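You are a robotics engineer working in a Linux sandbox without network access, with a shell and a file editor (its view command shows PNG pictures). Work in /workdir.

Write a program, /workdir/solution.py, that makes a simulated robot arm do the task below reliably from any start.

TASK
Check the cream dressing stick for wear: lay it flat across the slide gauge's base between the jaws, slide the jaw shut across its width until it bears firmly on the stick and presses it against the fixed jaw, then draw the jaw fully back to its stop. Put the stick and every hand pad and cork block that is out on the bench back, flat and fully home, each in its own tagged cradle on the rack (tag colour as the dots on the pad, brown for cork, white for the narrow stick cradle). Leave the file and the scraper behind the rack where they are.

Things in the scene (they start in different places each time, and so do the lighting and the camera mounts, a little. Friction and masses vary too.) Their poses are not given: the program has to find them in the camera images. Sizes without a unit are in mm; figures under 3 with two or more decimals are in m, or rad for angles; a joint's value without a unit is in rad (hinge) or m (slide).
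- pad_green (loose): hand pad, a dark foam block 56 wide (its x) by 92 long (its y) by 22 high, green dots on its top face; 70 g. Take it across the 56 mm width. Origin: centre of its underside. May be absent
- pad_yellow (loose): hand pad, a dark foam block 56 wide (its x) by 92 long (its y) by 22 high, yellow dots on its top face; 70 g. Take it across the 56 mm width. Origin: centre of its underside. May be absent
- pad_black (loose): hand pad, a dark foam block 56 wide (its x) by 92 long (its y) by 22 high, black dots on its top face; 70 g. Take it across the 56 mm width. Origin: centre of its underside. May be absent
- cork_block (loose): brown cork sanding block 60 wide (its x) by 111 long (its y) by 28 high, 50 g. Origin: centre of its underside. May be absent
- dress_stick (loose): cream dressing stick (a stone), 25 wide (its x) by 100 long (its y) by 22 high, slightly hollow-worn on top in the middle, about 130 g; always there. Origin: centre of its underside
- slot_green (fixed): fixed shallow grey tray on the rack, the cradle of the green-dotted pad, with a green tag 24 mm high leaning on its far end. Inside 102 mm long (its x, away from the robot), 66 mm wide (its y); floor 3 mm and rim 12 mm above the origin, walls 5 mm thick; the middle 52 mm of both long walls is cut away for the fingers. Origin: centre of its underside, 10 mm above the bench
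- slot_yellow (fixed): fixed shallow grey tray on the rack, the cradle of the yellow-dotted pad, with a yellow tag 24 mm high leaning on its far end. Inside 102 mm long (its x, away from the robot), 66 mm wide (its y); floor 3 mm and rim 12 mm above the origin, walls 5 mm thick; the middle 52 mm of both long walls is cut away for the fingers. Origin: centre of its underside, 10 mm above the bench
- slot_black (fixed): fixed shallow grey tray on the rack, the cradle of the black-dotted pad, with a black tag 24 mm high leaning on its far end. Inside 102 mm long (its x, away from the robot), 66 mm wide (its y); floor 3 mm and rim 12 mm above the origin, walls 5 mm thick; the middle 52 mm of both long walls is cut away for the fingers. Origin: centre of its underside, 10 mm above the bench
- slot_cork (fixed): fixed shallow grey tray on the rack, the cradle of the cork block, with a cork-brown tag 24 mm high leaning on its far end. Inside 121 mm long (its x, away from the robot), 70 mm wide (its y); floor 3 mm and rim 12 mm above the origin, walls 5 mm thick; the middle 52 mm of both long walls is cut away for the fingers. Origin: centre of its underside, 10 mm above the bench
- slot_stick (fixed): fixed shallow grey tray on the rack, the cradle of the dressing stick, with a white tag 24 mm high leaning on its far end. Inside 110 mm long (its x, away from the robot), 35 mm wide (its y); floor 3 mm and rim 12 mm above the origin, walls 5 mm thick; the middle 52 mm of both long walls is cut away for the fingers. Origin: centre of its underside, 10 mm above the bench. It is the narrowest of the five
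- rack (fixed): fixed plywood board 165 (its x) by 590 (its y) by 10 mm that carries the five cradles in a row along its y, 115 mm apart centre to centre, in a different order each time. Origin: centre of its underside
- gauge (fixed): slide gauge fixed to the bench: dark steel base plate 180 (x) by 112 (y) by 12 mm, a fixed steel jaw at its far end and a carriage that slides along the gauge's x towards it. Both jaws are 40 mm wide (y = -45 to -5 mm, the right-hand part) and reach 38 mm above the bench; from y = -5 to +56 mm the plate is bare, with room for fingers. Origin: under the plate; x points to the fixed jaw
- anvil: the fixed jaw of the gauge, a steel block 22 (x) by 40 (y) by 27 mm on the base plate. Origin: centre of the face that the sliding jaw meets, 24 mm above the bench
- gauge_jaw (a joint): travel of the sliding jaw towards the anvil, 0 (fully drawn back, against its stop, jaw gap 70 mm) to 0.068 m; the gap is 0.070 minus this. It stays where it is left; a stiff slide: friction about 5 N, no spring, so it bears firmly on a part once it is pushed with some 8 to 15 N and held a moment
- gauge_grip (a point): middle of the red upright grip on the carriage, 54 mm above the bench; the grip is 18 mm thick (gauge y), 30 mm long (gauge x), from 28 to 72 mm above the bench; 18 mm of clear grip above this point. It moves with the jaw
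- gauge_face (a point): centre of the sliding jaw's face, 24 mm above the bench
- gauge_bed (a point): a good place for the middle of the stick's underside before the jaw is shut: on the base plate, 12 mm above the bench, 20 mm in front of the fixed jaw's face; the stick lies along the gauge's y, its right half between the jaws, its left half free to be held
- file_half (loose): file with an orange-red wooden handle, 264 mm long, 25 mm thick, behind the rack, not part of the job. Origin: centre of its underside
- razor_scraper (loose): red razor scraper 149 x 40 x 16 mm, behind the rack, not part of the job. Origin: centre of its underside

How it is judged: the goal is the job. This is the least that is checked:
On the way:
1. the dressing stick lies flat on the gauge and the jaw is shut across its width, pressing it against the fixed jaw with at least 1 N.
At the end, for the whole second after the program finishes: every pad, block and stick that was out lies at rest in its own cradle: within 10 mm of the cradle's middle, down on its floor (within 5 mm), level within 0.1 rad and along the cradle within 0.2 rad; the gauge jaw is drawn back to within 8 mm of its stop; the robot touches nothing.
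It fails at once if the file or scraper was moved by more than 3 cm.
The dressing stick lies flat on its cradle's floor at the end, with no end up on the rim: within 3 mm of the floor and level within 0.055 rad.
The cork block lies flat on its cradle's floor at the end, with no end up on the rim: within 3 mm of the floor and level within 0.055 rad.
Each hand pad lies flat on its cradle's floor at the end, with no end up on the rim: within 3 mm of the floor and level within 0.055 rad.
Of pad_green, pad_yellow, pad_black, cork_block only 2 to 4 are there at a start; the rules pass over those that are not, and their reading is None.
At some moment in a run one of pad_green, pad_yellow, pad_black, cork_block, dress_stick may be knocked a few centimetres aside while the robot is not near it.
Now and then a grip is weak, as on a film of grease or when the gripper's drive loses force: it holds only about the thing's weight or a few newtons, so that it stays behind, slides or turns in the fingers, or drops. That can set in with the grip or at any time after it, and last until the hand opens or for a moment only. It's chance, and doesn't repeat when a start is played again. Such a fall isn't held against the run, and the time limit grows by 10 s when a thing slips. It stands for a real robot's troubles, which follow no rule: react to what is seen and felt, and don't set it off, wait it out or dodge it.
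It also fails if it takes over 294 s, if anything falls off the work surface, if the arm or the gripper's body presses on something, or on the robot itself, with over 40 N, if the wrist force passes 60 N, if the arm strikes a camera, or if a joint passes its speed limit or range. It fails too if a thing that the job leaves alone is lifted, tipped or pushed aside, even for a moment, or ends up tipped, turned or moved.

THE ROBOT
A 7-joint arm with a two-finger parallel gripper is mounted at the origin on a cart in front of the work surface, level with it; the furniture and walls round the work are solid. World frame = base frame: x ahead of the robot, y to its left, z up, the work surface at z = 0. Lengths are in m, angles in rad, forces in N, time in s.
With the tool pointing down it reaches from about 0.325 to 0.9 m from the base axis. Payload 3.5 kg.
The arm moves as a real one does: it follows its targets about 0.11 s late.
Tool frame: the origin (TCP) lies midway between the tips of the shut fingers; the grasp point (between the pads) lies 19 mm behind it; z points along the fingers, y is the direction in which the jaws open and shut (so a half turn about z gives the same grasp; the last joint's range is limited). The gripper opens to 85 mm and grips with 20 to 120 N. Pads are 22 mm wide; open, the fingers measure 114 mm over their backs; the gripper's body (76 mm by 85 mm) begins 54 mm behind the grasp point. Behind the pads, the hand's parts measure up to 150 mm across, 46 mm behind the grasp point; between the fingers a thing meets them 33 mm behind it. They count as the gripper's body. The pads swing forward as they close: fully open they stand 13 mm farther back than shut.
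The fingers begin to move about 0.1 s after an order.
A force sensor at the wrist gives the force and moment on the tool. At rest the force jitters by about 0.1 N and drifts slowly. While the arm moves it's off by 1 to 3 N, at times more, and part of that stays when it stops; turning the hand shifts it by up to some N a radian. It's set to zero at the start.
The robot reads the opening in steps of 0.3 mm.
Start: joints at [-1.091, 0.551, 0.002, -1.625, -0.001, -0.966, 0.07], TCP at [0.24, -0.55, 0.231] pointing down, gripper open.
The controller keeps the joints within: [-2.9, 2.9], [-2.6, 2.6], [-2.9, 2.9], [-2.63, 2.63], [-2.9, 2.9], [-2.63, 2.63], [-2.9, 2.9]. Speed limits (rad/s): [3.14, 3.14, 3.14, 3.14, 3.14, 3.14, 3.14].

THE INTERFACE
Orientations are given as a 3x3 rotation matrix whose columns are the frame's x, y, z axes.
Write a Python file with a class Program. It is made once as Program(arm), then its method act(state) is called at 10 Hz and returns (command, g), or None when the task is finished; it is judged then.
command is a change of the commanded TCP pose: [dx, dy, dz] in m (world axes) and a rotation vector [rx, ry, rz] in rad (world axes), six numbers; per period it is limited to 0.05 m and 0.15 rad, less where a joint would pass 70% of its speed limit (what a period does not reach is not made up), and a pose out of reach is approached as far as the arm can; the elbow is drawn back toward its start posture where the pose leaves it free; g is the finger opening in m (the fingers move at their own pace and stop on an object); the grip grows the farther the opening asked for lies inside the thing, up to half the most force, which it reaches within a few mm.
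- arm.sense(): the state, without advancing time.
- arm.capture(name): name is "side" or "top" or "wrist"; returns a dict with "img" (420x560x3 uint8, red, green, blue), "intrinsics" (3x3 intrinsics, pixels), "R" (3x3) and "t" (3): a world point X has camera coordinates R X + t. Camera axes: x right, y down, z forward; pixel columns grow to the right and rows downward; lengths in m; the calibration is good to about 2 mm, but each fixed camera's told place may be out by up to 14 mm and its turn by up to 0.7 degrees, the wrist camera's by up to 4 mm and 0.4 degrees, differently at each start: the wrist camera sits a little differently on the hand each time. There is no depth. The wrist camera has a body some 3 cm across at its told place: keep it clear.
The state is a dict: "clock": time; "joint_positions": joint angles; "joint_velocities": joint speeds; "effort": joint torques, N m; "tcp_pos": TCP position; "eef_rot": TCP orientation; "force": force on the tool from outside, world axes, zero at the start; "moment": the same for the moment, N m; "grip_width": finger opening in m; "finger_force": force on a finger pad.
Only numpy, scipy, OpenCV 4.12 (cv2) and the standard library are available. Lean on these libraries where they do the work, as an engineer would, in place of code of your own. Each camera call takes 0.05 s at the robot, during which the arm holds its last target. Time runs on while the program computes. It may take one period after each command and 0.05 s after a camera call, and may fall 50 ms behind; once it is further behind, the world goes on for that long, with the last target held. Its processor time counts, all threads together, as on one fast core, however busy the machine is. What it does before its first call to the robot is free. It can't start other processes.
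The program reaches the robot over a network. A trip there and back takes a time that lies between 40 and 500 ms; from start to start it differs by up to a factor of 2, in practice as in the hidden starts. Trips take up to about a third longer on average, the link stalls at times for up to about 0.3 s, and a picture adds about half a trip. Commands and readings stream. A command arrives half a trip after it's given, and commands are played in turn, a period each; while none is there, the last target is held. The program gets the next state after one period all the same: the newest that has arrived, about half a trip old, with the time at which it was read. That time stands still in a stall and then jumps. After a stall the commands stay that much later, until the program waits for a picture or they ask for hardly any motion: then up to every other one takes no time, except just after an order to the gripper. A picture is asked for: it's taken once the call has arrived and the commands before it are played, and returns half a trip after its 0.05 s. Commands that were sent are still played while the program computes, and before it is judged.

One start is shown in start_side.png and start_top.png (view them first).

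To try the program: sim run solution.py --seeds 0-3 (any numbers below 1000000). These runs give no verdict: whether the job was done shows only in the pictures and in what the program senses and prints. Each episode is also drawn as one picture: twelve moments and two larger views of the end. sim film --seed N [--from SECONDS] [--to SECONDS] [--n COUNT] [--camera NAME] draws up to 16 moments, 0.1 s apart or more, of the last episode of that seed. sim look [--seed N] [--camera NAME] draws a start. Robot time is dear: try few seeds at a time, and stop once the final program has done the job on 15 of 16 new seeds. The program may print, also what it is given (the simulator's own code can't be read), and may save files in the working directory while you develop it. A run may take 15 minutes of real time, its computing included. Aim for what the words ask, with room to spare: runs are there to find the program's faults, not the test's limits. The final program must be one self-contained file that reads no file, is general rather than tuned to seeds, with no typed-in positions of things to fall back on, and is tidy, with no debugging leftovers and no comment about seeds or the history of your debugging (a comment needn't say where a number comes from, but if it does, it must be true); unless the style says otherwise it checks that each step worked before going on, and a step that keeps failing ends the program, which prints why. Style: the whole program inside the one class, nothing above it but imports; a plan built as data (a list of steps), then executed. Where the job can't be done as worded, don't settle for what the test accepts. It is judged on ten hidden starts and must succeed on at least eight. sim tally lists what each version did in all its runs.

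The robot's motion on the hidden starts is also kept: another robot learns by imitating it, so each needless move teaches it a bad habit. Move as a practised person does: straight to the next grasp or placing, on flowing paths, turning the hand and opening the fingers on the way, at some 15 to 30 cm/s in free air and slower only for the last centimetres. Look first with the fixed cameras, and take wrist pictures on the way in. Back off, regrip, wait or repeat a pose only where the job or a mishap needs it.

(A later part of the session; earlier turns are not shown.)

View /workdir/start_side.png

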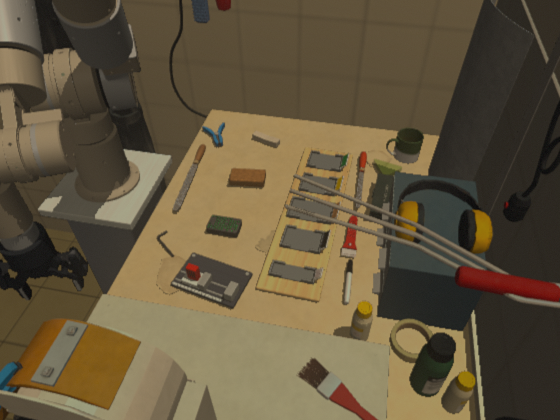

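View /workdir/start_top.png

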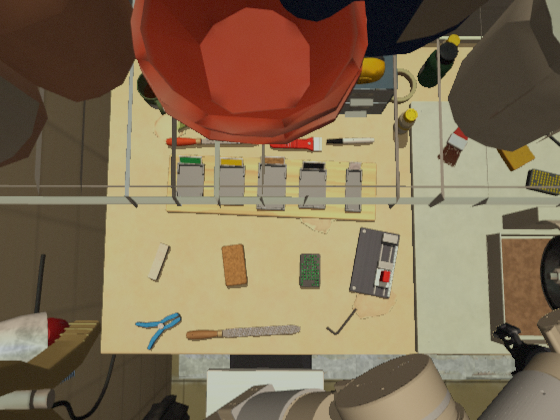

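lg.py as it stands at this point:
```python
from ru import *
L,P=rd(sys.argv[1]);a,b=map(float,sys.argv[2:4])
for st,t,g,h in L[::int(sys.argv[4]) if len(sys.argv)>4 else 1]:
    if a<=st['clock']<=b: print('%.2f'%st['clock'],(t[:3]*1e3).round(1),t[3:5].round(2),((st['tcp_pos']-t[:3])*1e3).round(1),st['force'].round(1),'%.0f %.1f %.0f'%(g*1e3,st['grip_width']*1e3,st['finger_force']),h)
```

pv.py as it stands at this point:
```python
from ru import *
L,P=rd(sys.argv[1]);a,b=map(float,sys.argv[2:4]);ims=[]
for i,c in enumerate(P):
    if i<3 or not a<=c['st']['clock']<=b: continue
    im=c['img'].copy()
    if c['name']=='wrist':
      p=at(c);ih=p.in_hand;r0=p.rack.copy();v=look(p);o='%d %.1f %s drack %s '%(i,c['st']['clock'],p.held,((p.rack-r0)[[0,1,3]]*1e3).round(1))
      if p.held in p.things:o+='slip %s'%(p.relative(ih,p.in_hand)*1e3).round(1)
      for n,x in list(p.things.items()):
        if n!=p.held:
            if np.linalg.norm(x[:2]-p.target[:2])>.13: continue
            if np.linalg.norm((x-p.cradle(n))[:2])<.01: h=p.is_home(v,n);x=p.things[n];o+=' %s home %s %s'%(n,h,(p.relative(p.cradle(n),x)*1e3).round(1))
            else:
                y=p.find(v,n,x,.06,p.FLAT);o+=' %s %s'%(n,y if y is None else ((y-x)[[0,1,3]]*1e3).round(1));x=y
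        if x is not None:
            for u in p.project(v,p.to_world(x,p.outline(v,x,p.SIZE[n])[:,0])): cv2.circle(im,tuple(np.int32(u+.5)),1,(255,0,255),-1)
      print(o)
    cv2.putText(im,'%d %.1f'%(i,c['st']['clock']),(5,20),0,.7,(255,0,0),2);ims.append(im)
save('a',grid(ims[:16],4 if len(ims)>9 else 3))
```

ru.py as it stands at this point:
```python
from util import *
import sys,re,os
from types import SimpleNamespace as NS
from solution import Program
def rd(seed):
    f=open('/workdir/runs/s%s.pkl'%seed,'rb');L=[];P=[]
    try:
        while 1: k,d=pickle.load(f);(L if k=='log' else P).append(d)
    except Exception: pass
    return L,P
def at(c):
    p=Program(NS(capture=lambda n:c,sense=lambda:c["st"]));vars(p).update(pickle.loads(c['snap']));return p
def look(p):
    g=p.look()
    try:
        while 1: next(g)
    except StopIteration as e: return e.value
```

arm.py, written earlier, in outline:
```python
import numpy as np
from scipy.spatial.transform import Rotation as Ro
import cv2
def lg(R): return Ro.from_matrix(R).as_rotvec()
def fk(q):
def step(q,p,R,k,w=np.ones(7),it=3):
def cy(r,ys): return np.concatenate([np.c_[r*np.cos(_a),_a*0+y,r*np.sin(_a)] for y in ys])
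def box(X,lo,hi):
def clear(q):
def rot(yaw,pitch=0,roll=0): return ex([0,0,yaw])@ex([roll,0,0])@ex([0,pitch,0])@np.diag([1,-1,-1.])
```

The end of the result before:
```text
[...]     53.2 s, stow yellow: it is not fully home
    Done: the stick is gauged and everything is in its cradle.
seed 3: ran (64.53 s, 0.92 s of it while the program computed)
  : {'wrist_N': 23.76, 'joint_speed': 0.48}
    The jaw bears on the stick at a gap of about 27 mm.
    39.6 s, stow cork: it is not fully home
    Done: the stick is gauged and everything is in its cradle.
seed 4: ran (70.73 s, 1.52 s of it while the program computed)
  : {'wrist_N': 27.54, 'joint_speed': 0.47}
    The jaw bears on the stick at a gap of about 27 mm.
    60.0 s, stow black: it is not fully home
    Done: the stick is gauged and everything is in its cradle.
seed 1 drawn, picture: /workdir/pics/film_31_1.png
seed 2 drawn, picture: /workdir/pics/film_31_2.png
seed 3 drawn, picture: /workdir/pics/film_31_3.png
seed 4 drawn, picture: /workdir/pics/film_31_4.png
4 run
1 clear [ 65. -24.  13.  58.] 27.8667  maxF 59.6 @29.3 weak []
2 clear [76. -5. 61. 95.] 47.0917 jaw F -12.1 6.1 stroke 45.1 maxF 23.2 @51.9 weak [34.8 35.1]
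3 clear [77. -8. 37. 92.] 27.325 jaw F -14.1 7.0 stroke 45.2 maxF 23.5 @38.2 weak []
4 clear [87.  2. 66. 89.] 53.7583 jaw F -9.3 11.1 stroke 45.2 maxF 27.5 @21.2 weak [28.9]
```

```bash
cd /workdir; python3 lg.py 1 19.5 30 2; python3 lg.py 2 33.8 35.6;python3 lg.py 4 28 29.3;python3 pv.py 3 32 46; python3 pv.py 4 52 66;  python3 pv.py 2 30 60
```

View /workdir/pics/a.png

```text
19.67 [401.1 296.6  70.3] [-1.46  0.68] [  2.5 -16.5   9.7] [-0.6 -1.4 -1.8] 50 49.9 0 None
19.87 [398.9 319.   57.4] [-1.46  0.68] [  3.1 -28.7  16.6] [-0.1 -1.6 -1.8] 50 49.9 0 None
20.07 [397.3 334.7  40.6] [-1.45  0.68] [  2.1 -22.5  21. ] [-1.1 -1.2 -1.7] 50 49.9 0 None
20.27 [397.2 336.1  19.3] [-1.45  0.68] [ 0.4 -4.5 27.8] [ 0.3  0.  -1.8] 50 49.9 0 None
20.47 [398.3 327.6  12. ] [-1.46  0.68] [-1.9 10.1 13.7] [-0.2 -0.6 -2.5] 50 49.9 0 None
20.67 [401.4 306.5  12. ] [-1.55  0.68] [-3.9 26.5  0.9] [-0.5 -0.2 -2.1] 50 49.9 0 None
20.87 [405.1 280.8  12. ] [-1.67  0.68] [-3.9 36.2  1.4] [-0.9  0.4 -1.5] 50 49.9 1 None
21.07 [408.3 263.   13.7] [-1.75  0.68] [-2.8 27.6 -0.5] [-1.   0.3 -1.1] 50 49.9 1 None
21.27 [409.4 262.2  17.4] [-1.77  0.68] [-0.6  5.3 -4. ] [-1.4  0.3 -2. ] 50 49.9 1 None
21.47 [409.5 262.7  18. ] [-1.77  0.68] [ 0.6 -1.6 -2. ] [-1.1 -1.  -2.2] 50 49.9 0 None
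21.67 [409.5 262.7  26.8] [-1.77  0.68] [ 0.6  0.6 -8.3] [-1.5 -1.1 -1.9] 50 49.9 0 None
21.87 [409.6 262.6  50.1] [-1.77  0.68] [ -0.7   0.3 -28. ] [-1.7 -1.5 -2.3] 47 49.9 0 None
22.07 [411.4 259.2  65.2] [-1.66  0.67] [ -2.2   3.8 -23.4] [-0.5 -1.2 -2.3] 47 47.4 0 None
22.27 [415.3 251.9  68.5] [-1.43  0.66] [-5.5  8.7 -5.7] [-0.6 -0.9 -1.8] 47 46.9 0 None
22.47 [419.3 244.4  71. ] [-1.19  0.65] [-5.6 11.  -1.1] [-0.3 -1.2 -1.5] 47 46.9 0 None
22.67 [423.3 236.9  73.4] [-0.95  0.64] [-6.  11.1 -1.6] [ 0.2 -1.1 -1.6] 47 46.9 0 None
22.87 [427.3 229.4  75.9] [-0.71  0.62] [-6.5  9.9 -2.2] [ 1.2 -0.2 -1.8] 47 46.9 0 None
23.07 [431.3 221.9  78.3] [-0.47  0.61] [-6.8  9.4 -2.5] [ 1.4  0.5 -2. ] 47 46.9 0 None
23.27 [433.8 217.2  79.8] [-0.32  0.6 ] [-5.5  6.2 -1.8] [ 1.5  1.3 -2. ] 47 46.9 0 None
23.47 [434.1 216.6  80. ] [-0.3  0.6] [-2.6  1.7 -0.4] [ 2.   1.8 -1.7] 47 46.9 0 None
23.87 [429.5 219.   72.9] [-0.3  0.6] [ 4.2 -2.5  7.5] [ 1.8  1.9 -1.7] 47 46.9 0 None
24.07 [417.2 225.5  53.8] [-0.29  0.6 ] [15.6 -7.7 23.2] [ 2.   1.9 -1.3] 47 46.9 0 None
24.27 [410.  229.2  30.8] [-0.29  0.6 ] [12.  -6.6 30. ] [ 2.6  1.6 -1.1] 47 46.9 0 None
24.47 [409.6 229.4  13.5] [-0.29  0.6 ] [ 2.  -0.8 25.1] [ 2.2  1.8 -1.5] 47 46.9 0 None
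24.67 [409.6 229.4   8.9] [-0.29  0.6 ] [-0.6  0.6  9.1] [ 1.7  2.3 -2.1] 47 46.9 0 None
24.87 [409.6 229.4   8.8] [-0.29  0.6 ] [-0.4  0.2  1.2] [ 1.9  1.7 -1.6] 25 46.9 0 None
25.07 [409.6 229.4   8.8] [-0.29  0.6 ] [0.6 0.4 0.5] [ 2.   1.8 -1.7] 17 43.4 0 None
25.27 [409.6 229.4   8.8] [-0.29  0.6 ] [0.6 0.3 0.8] [1.5 1.7 2.8] 17 23.8 57 None
25.47 [409.6 229.4  17.6] [-0.29  0.6 ] [ 0.6  0.3 -8.1] [3.5 2.3 4.6] 17 23.8 57 stick
25.67 [409.6 229.4  41.3] [-0.29  0.6 ] [ -0.2  -0.1 -28.6] [ 2.1  1.8 -4. ] 17 23.8 57 stick
25.87 [411.  217.6  61.3] [-0.24  0.6 ] [ -1.   11.5 -28.2] [ 2.1  2.2 -3.5] 17 23.8 57 stick
26.07 [416.3 174.3  65.5] [-0.06  0.6 ] [-5.8 50.  -8. ] [ 2.7  2.7 -2.3] 17 23.8 57 stick
26.27 [422.5 122.7  65.5] [0.15 0.6 ] [-8.1 68.   0.6] [ 2.6  2.3 -3.4] 17 23.8 57 stick
26.47 [428.7  71.1  65.5] [0.36 0.6 ] [-7.5 70.3  0.6] [ 1.7  4.2 -4.3] 17 23.8 57 stick
26.67 [435.   19.4  65.5] [0.58 0.6 ] [-8.2 70.   0.3] [ 1.1  4.1 -3.8] 17 23.8 57 stick
26.87 [441.2 -32.2  65.5] [0.79 0.6 ] [-8.  70.2  0.1] [ 0.8  4.6 -3. ] 17 23.8 57 stick
27.07 [447.4 -83.8  65.5] [1.  0.6] [-7.6 70.1  0. ] [ 0.3  5.7 -2.9] 17 23.8 57 stick
27.27 [ 453.6 -135.5   65.5] [1.21 0.6 ] [-7.  69.6  0.2] [-0.1  5.3 -2.9] 17 23.8 57 stick
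27.47 [ 459.9 -187.1   65.5] [1.43 0.6 ] [-6.1 69.4  0.4] [-0.8  5.5 -4. ] 17 23.8 57 stick
27.67 [ 466.2 -238.7   65.5] [1.64 0.6 ] [-4.1 69.   1.3] [-0.5  5.  -2.5] 17 23.8 57 stick
27.87 [ 473.5 -287.8   65.5] [1.75 0.6 ] [-8.3 68.3 -0.8] [-3.2  3.7 -2.4] 17 23.8 57 stick
28.07 [ 477.6 -310.2   65.5] [1.75 0.6 ] [-16.5  55.5 -14.5] [-2.3  7.  -4.5] 17 23.8 57 stick
28.27 [ 477.7 -310.7   65.5] [1.75 0.6 ] [-10.9  21.8 -14. ] [-2.6  3.8 -2.9] 17 23.8 57 stick
28.61 [ 478.6 -310.4   59.6] [1.75 0.6 ] [-7.8 16.6 -4.7] [-2.1  5.4 -3.1] 17 23.8 57 stick
28.81 [ 479.6 -310.1   43.6] [1.75 0.6 ] [-9.7 15.4  8.6] [-1.9  5.2 -2.6] 17 23.8 57 stick
29.01 [ 479.6 -310.1   30.4] [1.75 0.6 ] [-7.9 16.1  9.3] [-1.6  5.7 -2.6] 17 23.8 57 stick
29.21 [ 479.6 -310.1   23.5] [1.75 0.6 ] [-8.6 16.   0.3] [-2.7  5.5 -3.6] 17 23.8 57 stick
33.86 [ 489.1 -303.9   15.7] [1.41 0.  ] [-0.1  0.4 14.7] [-2.   1.1 -0.4] 45 44.9 0 None
33.96 [ 489.1 -303.9   14.6] [1.41 0.  ] [0.1 0.2 7.6] [-1.1  0.7 -0.4] 45 44.9 0 None
34.06 [ 489.1 -303.9   14.5] [1.41 0.  ] [-0.2  0.2  2.8] [-1.   1.3 -0. ] 45 44.9 0 None
34.16 [ 489.1 -303.9   14.5] [1.41 0.  ] [0.3 0.  1.2] [-1.4  1.2 -0.1] 25 44.9 0 None
34.26 [ 489.1 -303.9   14.5] [1.41 0.  ] [ 0.5 -0.1  0.9] [-1.2  1.2  0. ] 25 44.9 0 None
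34.36 [ 489.1 -303.9   14.5] [1.41 0.  ] [ 0.5 -0.1  0.9] [-1.3  1.2  0. ] 17 40.4 0 None
34.46 [ 489.1 -303.9   14.5] [1.41 0.  ] [ 0.4 -0.   0.8] [-0.4  0.9  1. ] 17 25.9 1 None
34.47 [ 489.1 -303.9   14.5] [1.41 0.  ] [0.2 0.1 0.8] [-4.3  1.6  0.8] 17 25.6 0 None
34.66 [ 489.1 -303.9   14.5] [1.41 0.  ] [-0.   0.1  1. ] [-2.9  2.8  7.3] 17 23.6 62 None
34.76 [ 489.1 -303.9   16.8] [1.41 0.  ] [-0.   0.  -1.5] [-2.3  1.2 -1. ] 17 24.3 28 stick
34.86 [ 489.1 -303.9   23.3] [1.41 0.  ] [-0.   0.1 -8.3] [-1.8  1.2  1. ] 17 24.8 9 stick
34.96 [ 489.1 -303.9   34. ] [1.41 0.  ] [ -0.    0.2 -19.2] [-1.7  0.9  0.8] 17 24.8 8 stick
35.06 [ 489.3 -302.4   46.2] [1.41 0.  ] [ -0.3  -1.2 -31.2] [-1.1  0.8 -1.5] 17 24.8 8 stick
35.16 [ 490.8 -293.3   54.6] [1.41 0.  ] [ -2.5  -9.6 -35.7] [-1.1  0.9 -1.6] 17 24.8 7 stick
35.26 [ 494.7 -278.8   58.8] [1.39 0.  ] [ -6.3 -23.8 -30.8] [-1.3  1.1 -1.1] 17 24.8 5 stick
35.36 [ 493.9 -282.4   56.1] [ 1.39 -0.  ] [ -4.7 -20.4 -15.5] [-1.7  1.5 -0. ] 17 17.6 0 None
35.46 [ 492.1 -290.1   50.2] [ 1.4 -0. ] [-0.8 -9.4  2.1] [-1.7  1.   0.2] 17 17.1 0 None
35.56 [ 490.4 -297.9   44.4] [ 1.4 -0. ] [ 3.8 10.9 14.3] [-2.2  1.1  0.6] 17 17.1 0 None
28.08 [661.9  -0.2  48.5] [-0.05 -0.  ] [-1.   0.6  6.2] [ 1.5 -0.8 -0.5] 52 59.5 65 cork
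28.18 [661.7  -0.6  41.1] [-0.05 -0.  ] [-0.3  1.1 13.5] [ 1.4 -0.7 -0.6] 52 59.5 65 cork
28.28 [661.7  -0.8  32.6] [-0.05 -0.  ] [ 1.5  1.1 20.7] [ 2.3 -1.   0.4] 52 59.5 65 cork
28.38 [661.7  -0.8  25.4] [-0.05 -0.  ] [ 1.2  0.6 22. ] [ 2.1 -0.9  0.3] 52 59.5 65 cork
28.48 [661.7  -0.8  19.7] [-0.05 -0.  ] [ 0.3  0.2 18.9] [ 1.9 -1.1 -0.4] 52 59.5 65 cork
28.58 [661.7  -0.8  15.8] [-0.05 -0.  ] [-0.3  0.1 14. ] [ 1.6 -0.5 -0.6] 52 59.5 65 cork
28.68 [661.7  -0.8  13.3] [-0.05 -0.  ] [-0.4  0.1  9.7] [ 1.9 -1.4 -0.3] 52 59.5 65 cork
28.78 [661.7  -0.8  12.3] [-0.05 -0.  ] [-0.1  0.1  6. ] [ 2.  -0.6 -0.4] 52 60.0 33 cork
28.88 [661.7  -0.8  12.2] [-0.05 -0.  ] [0.  0.2 2.9] [ 2.  -0.8 -0.3] 52 60.2 10 cork
28.98 [661.7  -0.8  12.2] [-0.05 -0.  ] [0.1 0.1 1.1] [ 1.7 -0.6 -0.4] 76 60.2 10 None
29.08 [661.7  -0.8  12.2] [-0.05 -0.  ] [0.2 0.1 0.5] [ 2.  -0.4 -0.3] 76 60.2 10 None
29.18 [661.7  -0.8  12.2] [-0.05 -0.  ] [0.2 0.1 0.2] [ 2.  -0.5  0.3] 76 63.8 0 None
29.28 [661.7  -0.8  14.5] [-0.05 -0.  ] [ 0.1  0.1 -2.3] [ 1.9 -0.7 -0. ] 76 75.8 0 None
12 32.1 None drack [0. 0. 0.]  cork [ 0.2 -1.   0.9] yellow [ 1.6 -3.7 -6.6]
13 37.2 cork drack [ 1.8 -0.3  0.5] slip [0. 0. 0. 0. 0. 0.]
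14 39.4 None drack [0.2 0.  0.1]  cork home False [  0.4  -1.8  10.7 169.7   6.5  -0.7]
15 41.9 None drack [-0.1  0.3  0.3]  cork home False [ -0.1  -2.   10.8 171.4  12.6  -1.8]
16 44.3 cork drack [-0.1  0.  -0.1] slip [ 0.6 -0.1 -0.   0.   0.   0. ]
19 52.7 None drack [0. 0. 0.]  black [1.6 3.5 5.4]
20 57.5 black drack [ 0.2  0.1 -0.1] slip [ 1.3 -0.9  0.   0.   0.   0. ] cork home True [  1.4  -0.6   2.3   7.8  -4.1 -13.8] green home True [-0.3 -0.5 -0.9 -1.4  0.4 -2.4]
21 59.8 None drack [-0.2  0.  -0.2]  cork home True [  0.8  -1.2   1.7   6.2  -1.3 -12.7] black home False [ 5.9  0.5 -1.7 95.2  2.2 -8.4] green home True [-0.8 -0.1 -1.4  2.8  1.8 -3.3]
22 62.7 None drack [-0.4  0.  -0.6]  cork home False [ -1.7 -10.8 -10.5   2.3  10.9 194.4] black home True [ -1.4  -0.3  -1.2  94.5  21.3 -11.3] green home True [ 0.2 -0.  -0.8  0.8 -1.5  3.7]
23 65.4 black drack [0. 0. 0.] slip [ 1.  -0.1  0.   0.   0.   0. ] cork home True [ -0.   -5.2  -1.3  -3.9  20.5 269.7] green home True [-0.2  0.5 -1.4  3.3  4.9  3.3]
12 32.9 None drack [0. 0. 0.]  stick [ 6.4 -0.2 -2.2]
13 37.4 None drack [ 1.3 -0.6  1.1]  stick [ 0.1 -0.8 -0.3]
14 41.3 stick drack [0. 0. 0.] slip [0. 0. 0. 0. 0. 0.] black home True [-2.4  0.6 -1.5  5.5 -1.9 -2.9]
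15 43.6 None drack [0.  0.7 0.2]  black home True [-2.6 -0.3 -1.5  8.4  2.  -1.6] stick home True [  1.6  -0.8   5.3  -5.1 -79.9  -2.9]
16 46.1 None drack [0. 0. 0.]  green [ 0.5 -2.2 33.2] yellow [-1.1  0.   1. ]
17 50.9 yellow drack [ 1.2 -0.4 -0.3] slip [0. 0. 0. 0. 0. 0.] black home True [ 2.6 -0.2 -0.3  7.9  4.  -5.6]
18 53.0 None drack [-0.1 -0.3 -0. ]  yellow home False [ -0.6  -0.6   8.3 173.6   4.6 -10.2] black home True [ 1.4 -0.7 -1.3 10.   7.2 -3.4]
19 55.6 None drack [-1.2  0.3  0.1]  yellow home False [  0.8  -0.9   7.9 171.1   2.   -7.6] black home True [-4.3 -0.3 -0.6  0.3  9.  -5.6]
20 58.1 yellow drack [0. 0. 0.] slip [0.3 0.  0.  0.  0.  0. ] black home True [-4.2 -0.1 -0.5  1.2  4.8 -1. ]
```

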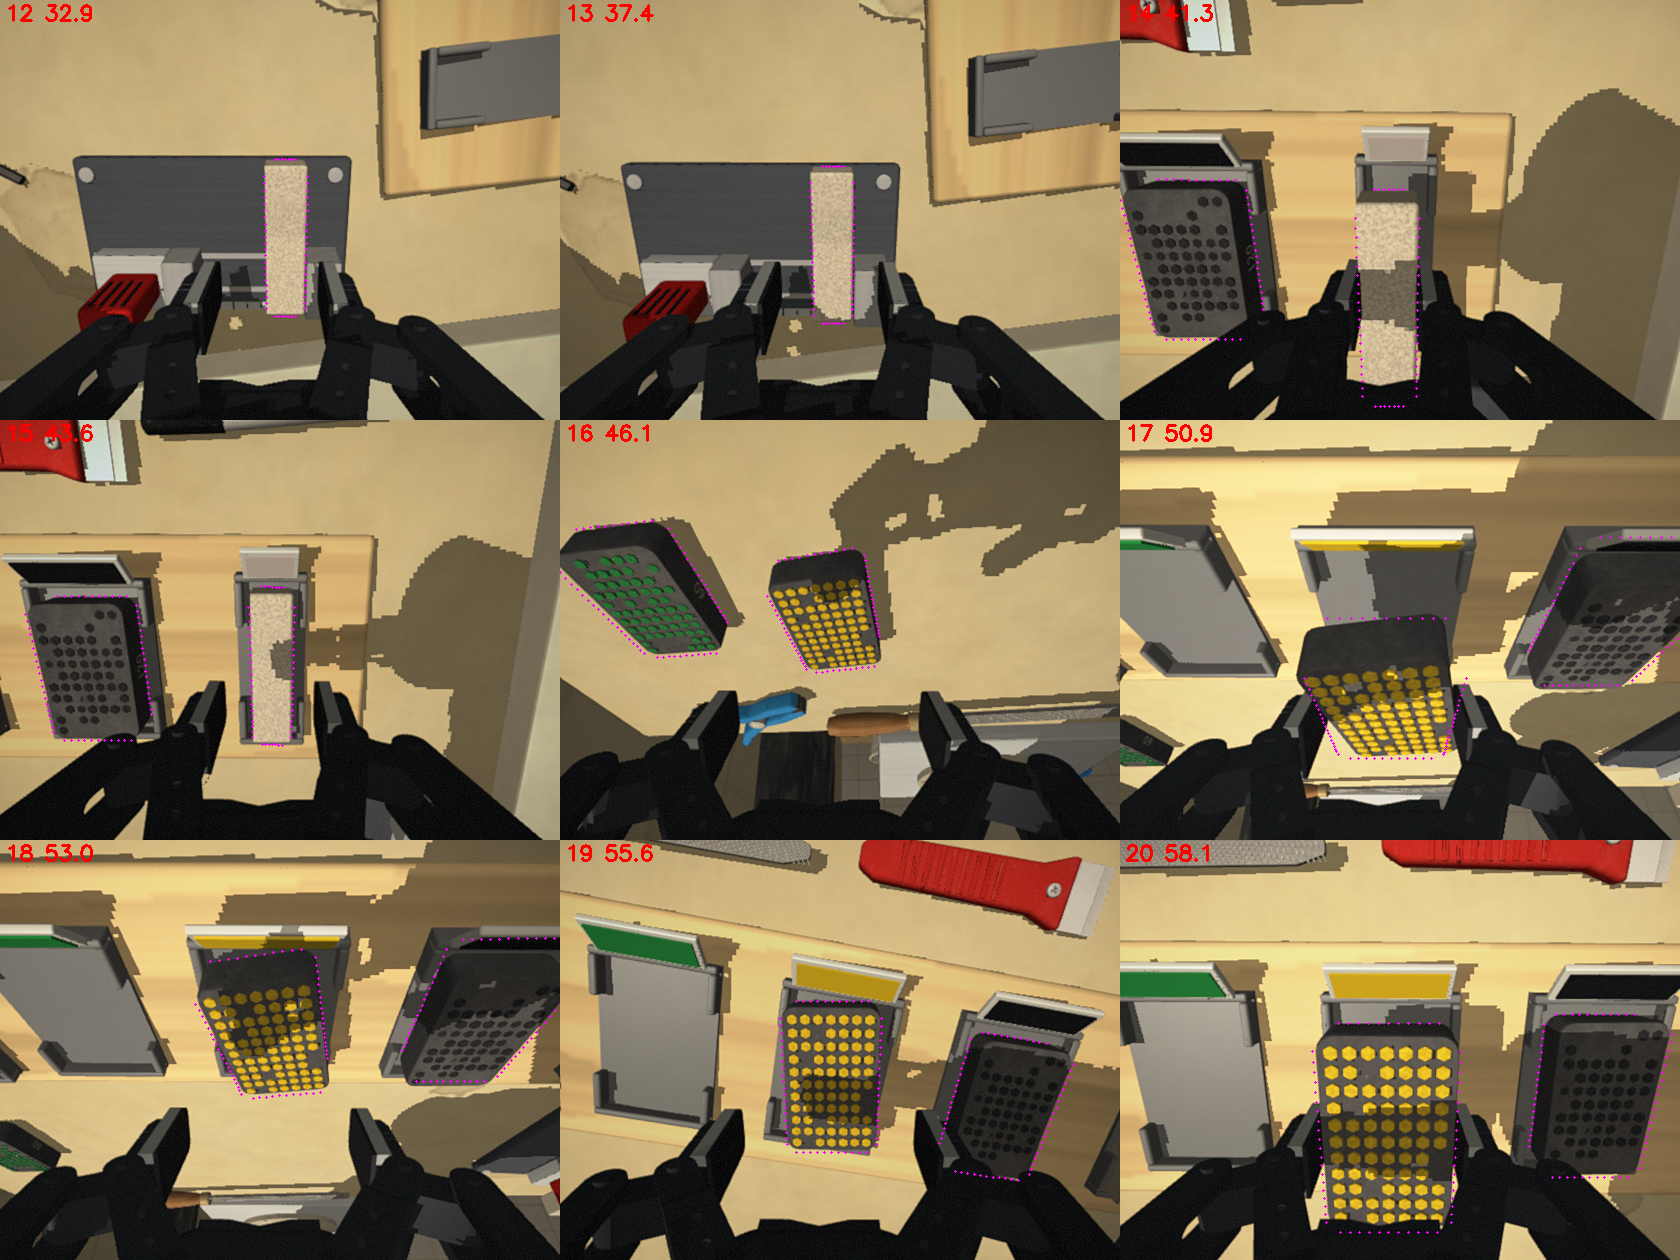

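```bash
cd /workdir; python3 - <<'E'
from ru import *
import arm as A
L,P=rd(1)
for st,t,g,h in L[-34::2]: print('%.1f'%st['clock'],st['joint_positions'].round(2),st['joint_velocities'].round(1),A.fk(st['joint_positions'])[3][2].round(2))
E
python3 lg.py 4 20.8 21.5; cat > fin.py <<'E'
from ru import *
ims=[]
for s in sys.argv[1:]:
    L,P=rd(s);c=P[-1];p=at(c);r0=p.rack.copy();p.measured.discard('rack');v=look(p);o=''
    for n in p.things:
        x=p.find(v,n,p.cradle(n),0,p.FLAT);o+=' %s%s'%(n[0],x if x is None else (p.relative(p.cradle(n),x)[[0,1,3]]*1e3).round(1))
    print(s,((p.rack-r0)[[0,1,3]]*1e3).round(1),o)
    T=v.T@p.matrix(p.rack);im=ortho(dict(c,R=T[:3,:3],t=T[:3,3]),-.09,.09,-.3,.3,.025,.00065);cv2.putText(im,s,(5,20),0,.7,(255,0,0),2);ims.append(im)
save('a',grid(ims,2))
E
python3 fin.py 2 3 4 5 6; python3 pv.py 2 0 22 ; python3 fin.py 2 3 4 5 6 >/dev/null
```

View /workdir/pics/a.png

```text
25.9 [ 0.23  0.9   0.19 -1.7   0.24 -1.05  0.5 ] [-0.  -0.2  0.  -0.   0.  -0.2  0. ] [0.37 0.21 0.67]
26.1 [ 0.22  0.86  0.19 -1.7   0.23 -1.1   0.49] [-0.  -0.1  0.   0.  -0.2 -0.2 -0.2] [0.36 0.2  0.69]
26.3 [ 0.21  0.85  0.2  -1.69  0.14 -1.14  0.41] [-0.1  0.   0.   0.  -0.6 -0.2 -0.6] [0.36 0.2  0.69]
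26.5 [ 0.19  0.85  0.19 -1.7   0.02 -1.17  0.27] [-0.1  0.  -0.  -0.1 -0.6 -0.1 -0.7] [0.37 0.19 0.69]
26.7 [ 0.18  0.85  0.18 -1.73 -0.11 -1.17  0.13] [-0.  -0.  -0.1 -0.2 -0.6  0.1 -0.7] [0.37 0.19 0.69]
26.9 [ 0.18  0.85  0.15 -1.78 -0.24 -1.13 -0.02] [-0.  -0.1 -0.2 -0.3 -0.6  0.3 -0.7] [0.37 0.19 0.69]
27.1 [ 0.18  0.83  0.11 -1.85 -0.37 -1.05 -0.16] [-0.  -0.1 -0.3 -0.4 -0.7  0.5 -0.7] [0.36 0.19 0.7 ]
27.3 [ 0.18  0.82  0.04 -1.94 -0.52 -0.93 -0.28] [ 0.  -0.  -0.4 -0.4 -0.8  0.7 -0.6] [0.36 0.19 0.7 ]
27.5 [ 0.19  0.82 -0.05 -2.03 -0.69 -0.77 -0.38] [ 0.   0.  -0.6 -0.5 -0.9  0.9 -0.4] [0.36 0.19 0.7 ]
27.7 [ 0.2   0.84 -0.2  -2.11 -0.91 -0.56 -0.43] [ 0.1  0.2 -1.  -0.4 -1.3  1.2 -0.1] [0.36 0.19 0.7 ]
27.9 [ 0.27  0.94 -0.49 -2.16 -1.15 -0.23 -0.42] [ 0.7  1.  -1.9 -0.  -0.5  2.1 -0.1] [0.38 0.23 0.66]
28.1 [ 0.37  1.18 -0.81 -2.15 -1.13  0.16 -0.52] [ 0.   0.9 -0.9  0.1  0.8  1.3 -1. ] [0.41 0.29 0.54]
28.3 [ 0.32  1.22 -0.84 -2.12 -1.01  0.22 -0.68] [-0.3 -0.2  0.2  0.1  0.5 -0.2 -0.6] [0.43 0.27 0.52]
28.6 [ 0.29  1.17 -0.78 -2.11 -0.88  0.16 -0.83] [ 0.   0.   0.  -0.   0.1 -0.  -0.1] [0.43 0.25 0.55]
28.8 [ 0.29  1.17 -0.76 -2.11 -0.81  0.14 -0.9 ] [-0.   0.   0.1  0.1  0.5 -0.1 -0.4] [0.43 0.25 0.55]
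29.0 [ 0.29  1.19 -0.73 -2.09 -0.7   0.13 -0.98] [-0.   0.2  0.1  0.1  0.5  0.  -0.4] [0.44 0.25 0.54]
29.2 [ 0.29  1.22 -0.71 -2.08 -0.6   0.13 -1.06] [-0.   0.1  0.1  0.1  0.5 -0.  -0.4] [0.44 0.25 0.52]
20.84 [ 653.7 -230.5   24.1] [-0.05 -0.08] [-0.5  0.2 16.2] [ 1.3 -0.5 -1.1] 17 23.1 60 stick
20.94 [ 653.7 -230.5   21.6] [-0.05 -0.08] [ 0.5 -0.  11.6] [ 1.6 -1.  -1.4] 17 23.1 60 stick
21.04 [ 653.7 -230.5   20.6] [-0.05 -0.08] [0.1 0.3 6.3] [ 1.2 -0.7 -1.4] 17 23.1 60 stick
21.14 [ 653.7 -230.5   24.3] [-0.05 -0.08] [0.2 0.1 0. ] [0.1 1.2 9.7] 17 23.1 62 stick
21.24 [ 653.7 -230.5   24.3] [-0.05 -0.08] [ 0.3  0.1 -0. ] [-4.5  5.1 26.6] 41 23.1 64 None
21.34 [ 653.7 -230.5   24.3] [-0.05 -0.08] [0.3 0.2 0. ] [-1.5  2.3 12.8] 41 23.1 62 None
21.44 [ 653.7 -230.5   24.3] [-0.05 -0.08] [0.3 0.1 0. ] [ 1.7 -0.7  0.2] 41 26.6 0 None
2 [-0.6 -0.4 -2.7]  c[ 1.1 -0.3 -8. ] g[ 1.5 -0.9 80.9] y[ 1.7 -0.4  2. ] b[-2.6 -0.1  9.9] s[-5.9  4.7 -1.7]
3 [-1.7  0.1 -2.1]  c[ 0.6 -0.4 -1.2] g[ 0.1 -0.1  3. ] y[ -0.8   0.  101.1] s[-5.3  5.1  0.7]
4 [-0.8 -0.1  0.3]  c[ 2.1 -1.3 11. ] y[ 2.1 -0.5  2. ] b[ 1.9 -0.8 -2.9] g[ 1.3 -0.9 -0.6] s[ 0.7 -0.4 -2.1]
5 [-0.6  0.   0.2]  g[ 1.7 -0.7 -1.6] b[-1.6 -0.4  4.4] s[ 1.1  0.1 -5.1]
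6 [-2.9  0.1 -2.3]  y[ 1.1 -1.4  3.4] g[1.3 4.7 0.3] s[-1.  -0.1 -7.3]
3 3.1 None drack [-11.4  -8.2   0. ]  cork [-0.6  2.5 -0.1] black [ 3.4 -1.6 -9.1]
4 7.5 cork drack [-1.3  0.9 -5.5] slip [ 0.7  0.3 -0.   0.   0.   0. ]
5 9.8 None drack [ 0.1 -0.  -0.1]  cork home True [  1.5  -0.6   1.2  -1.  -17.7 -17.7]
6 11.8 None drack [0. 0. 0.]  black [-1.4  1.2 -8.7] stick [ 4.8 -1.8 31.5]
7 15.4 black drack [-0.  -0.   0.2] slip [ 0.7 -0.   0.   0.   0.   0. ]
8 17.9 None drack [ 1.3 -0.1  0.3]  black home True [ -2.4  -0.5  -2.   10.1  14.5 -15.7]
9 19.6 None drack [0. 0. 0.]  yellow [ 2.3 -1.6 -3. ] stick [-0.6  0.5 -1. ]
```

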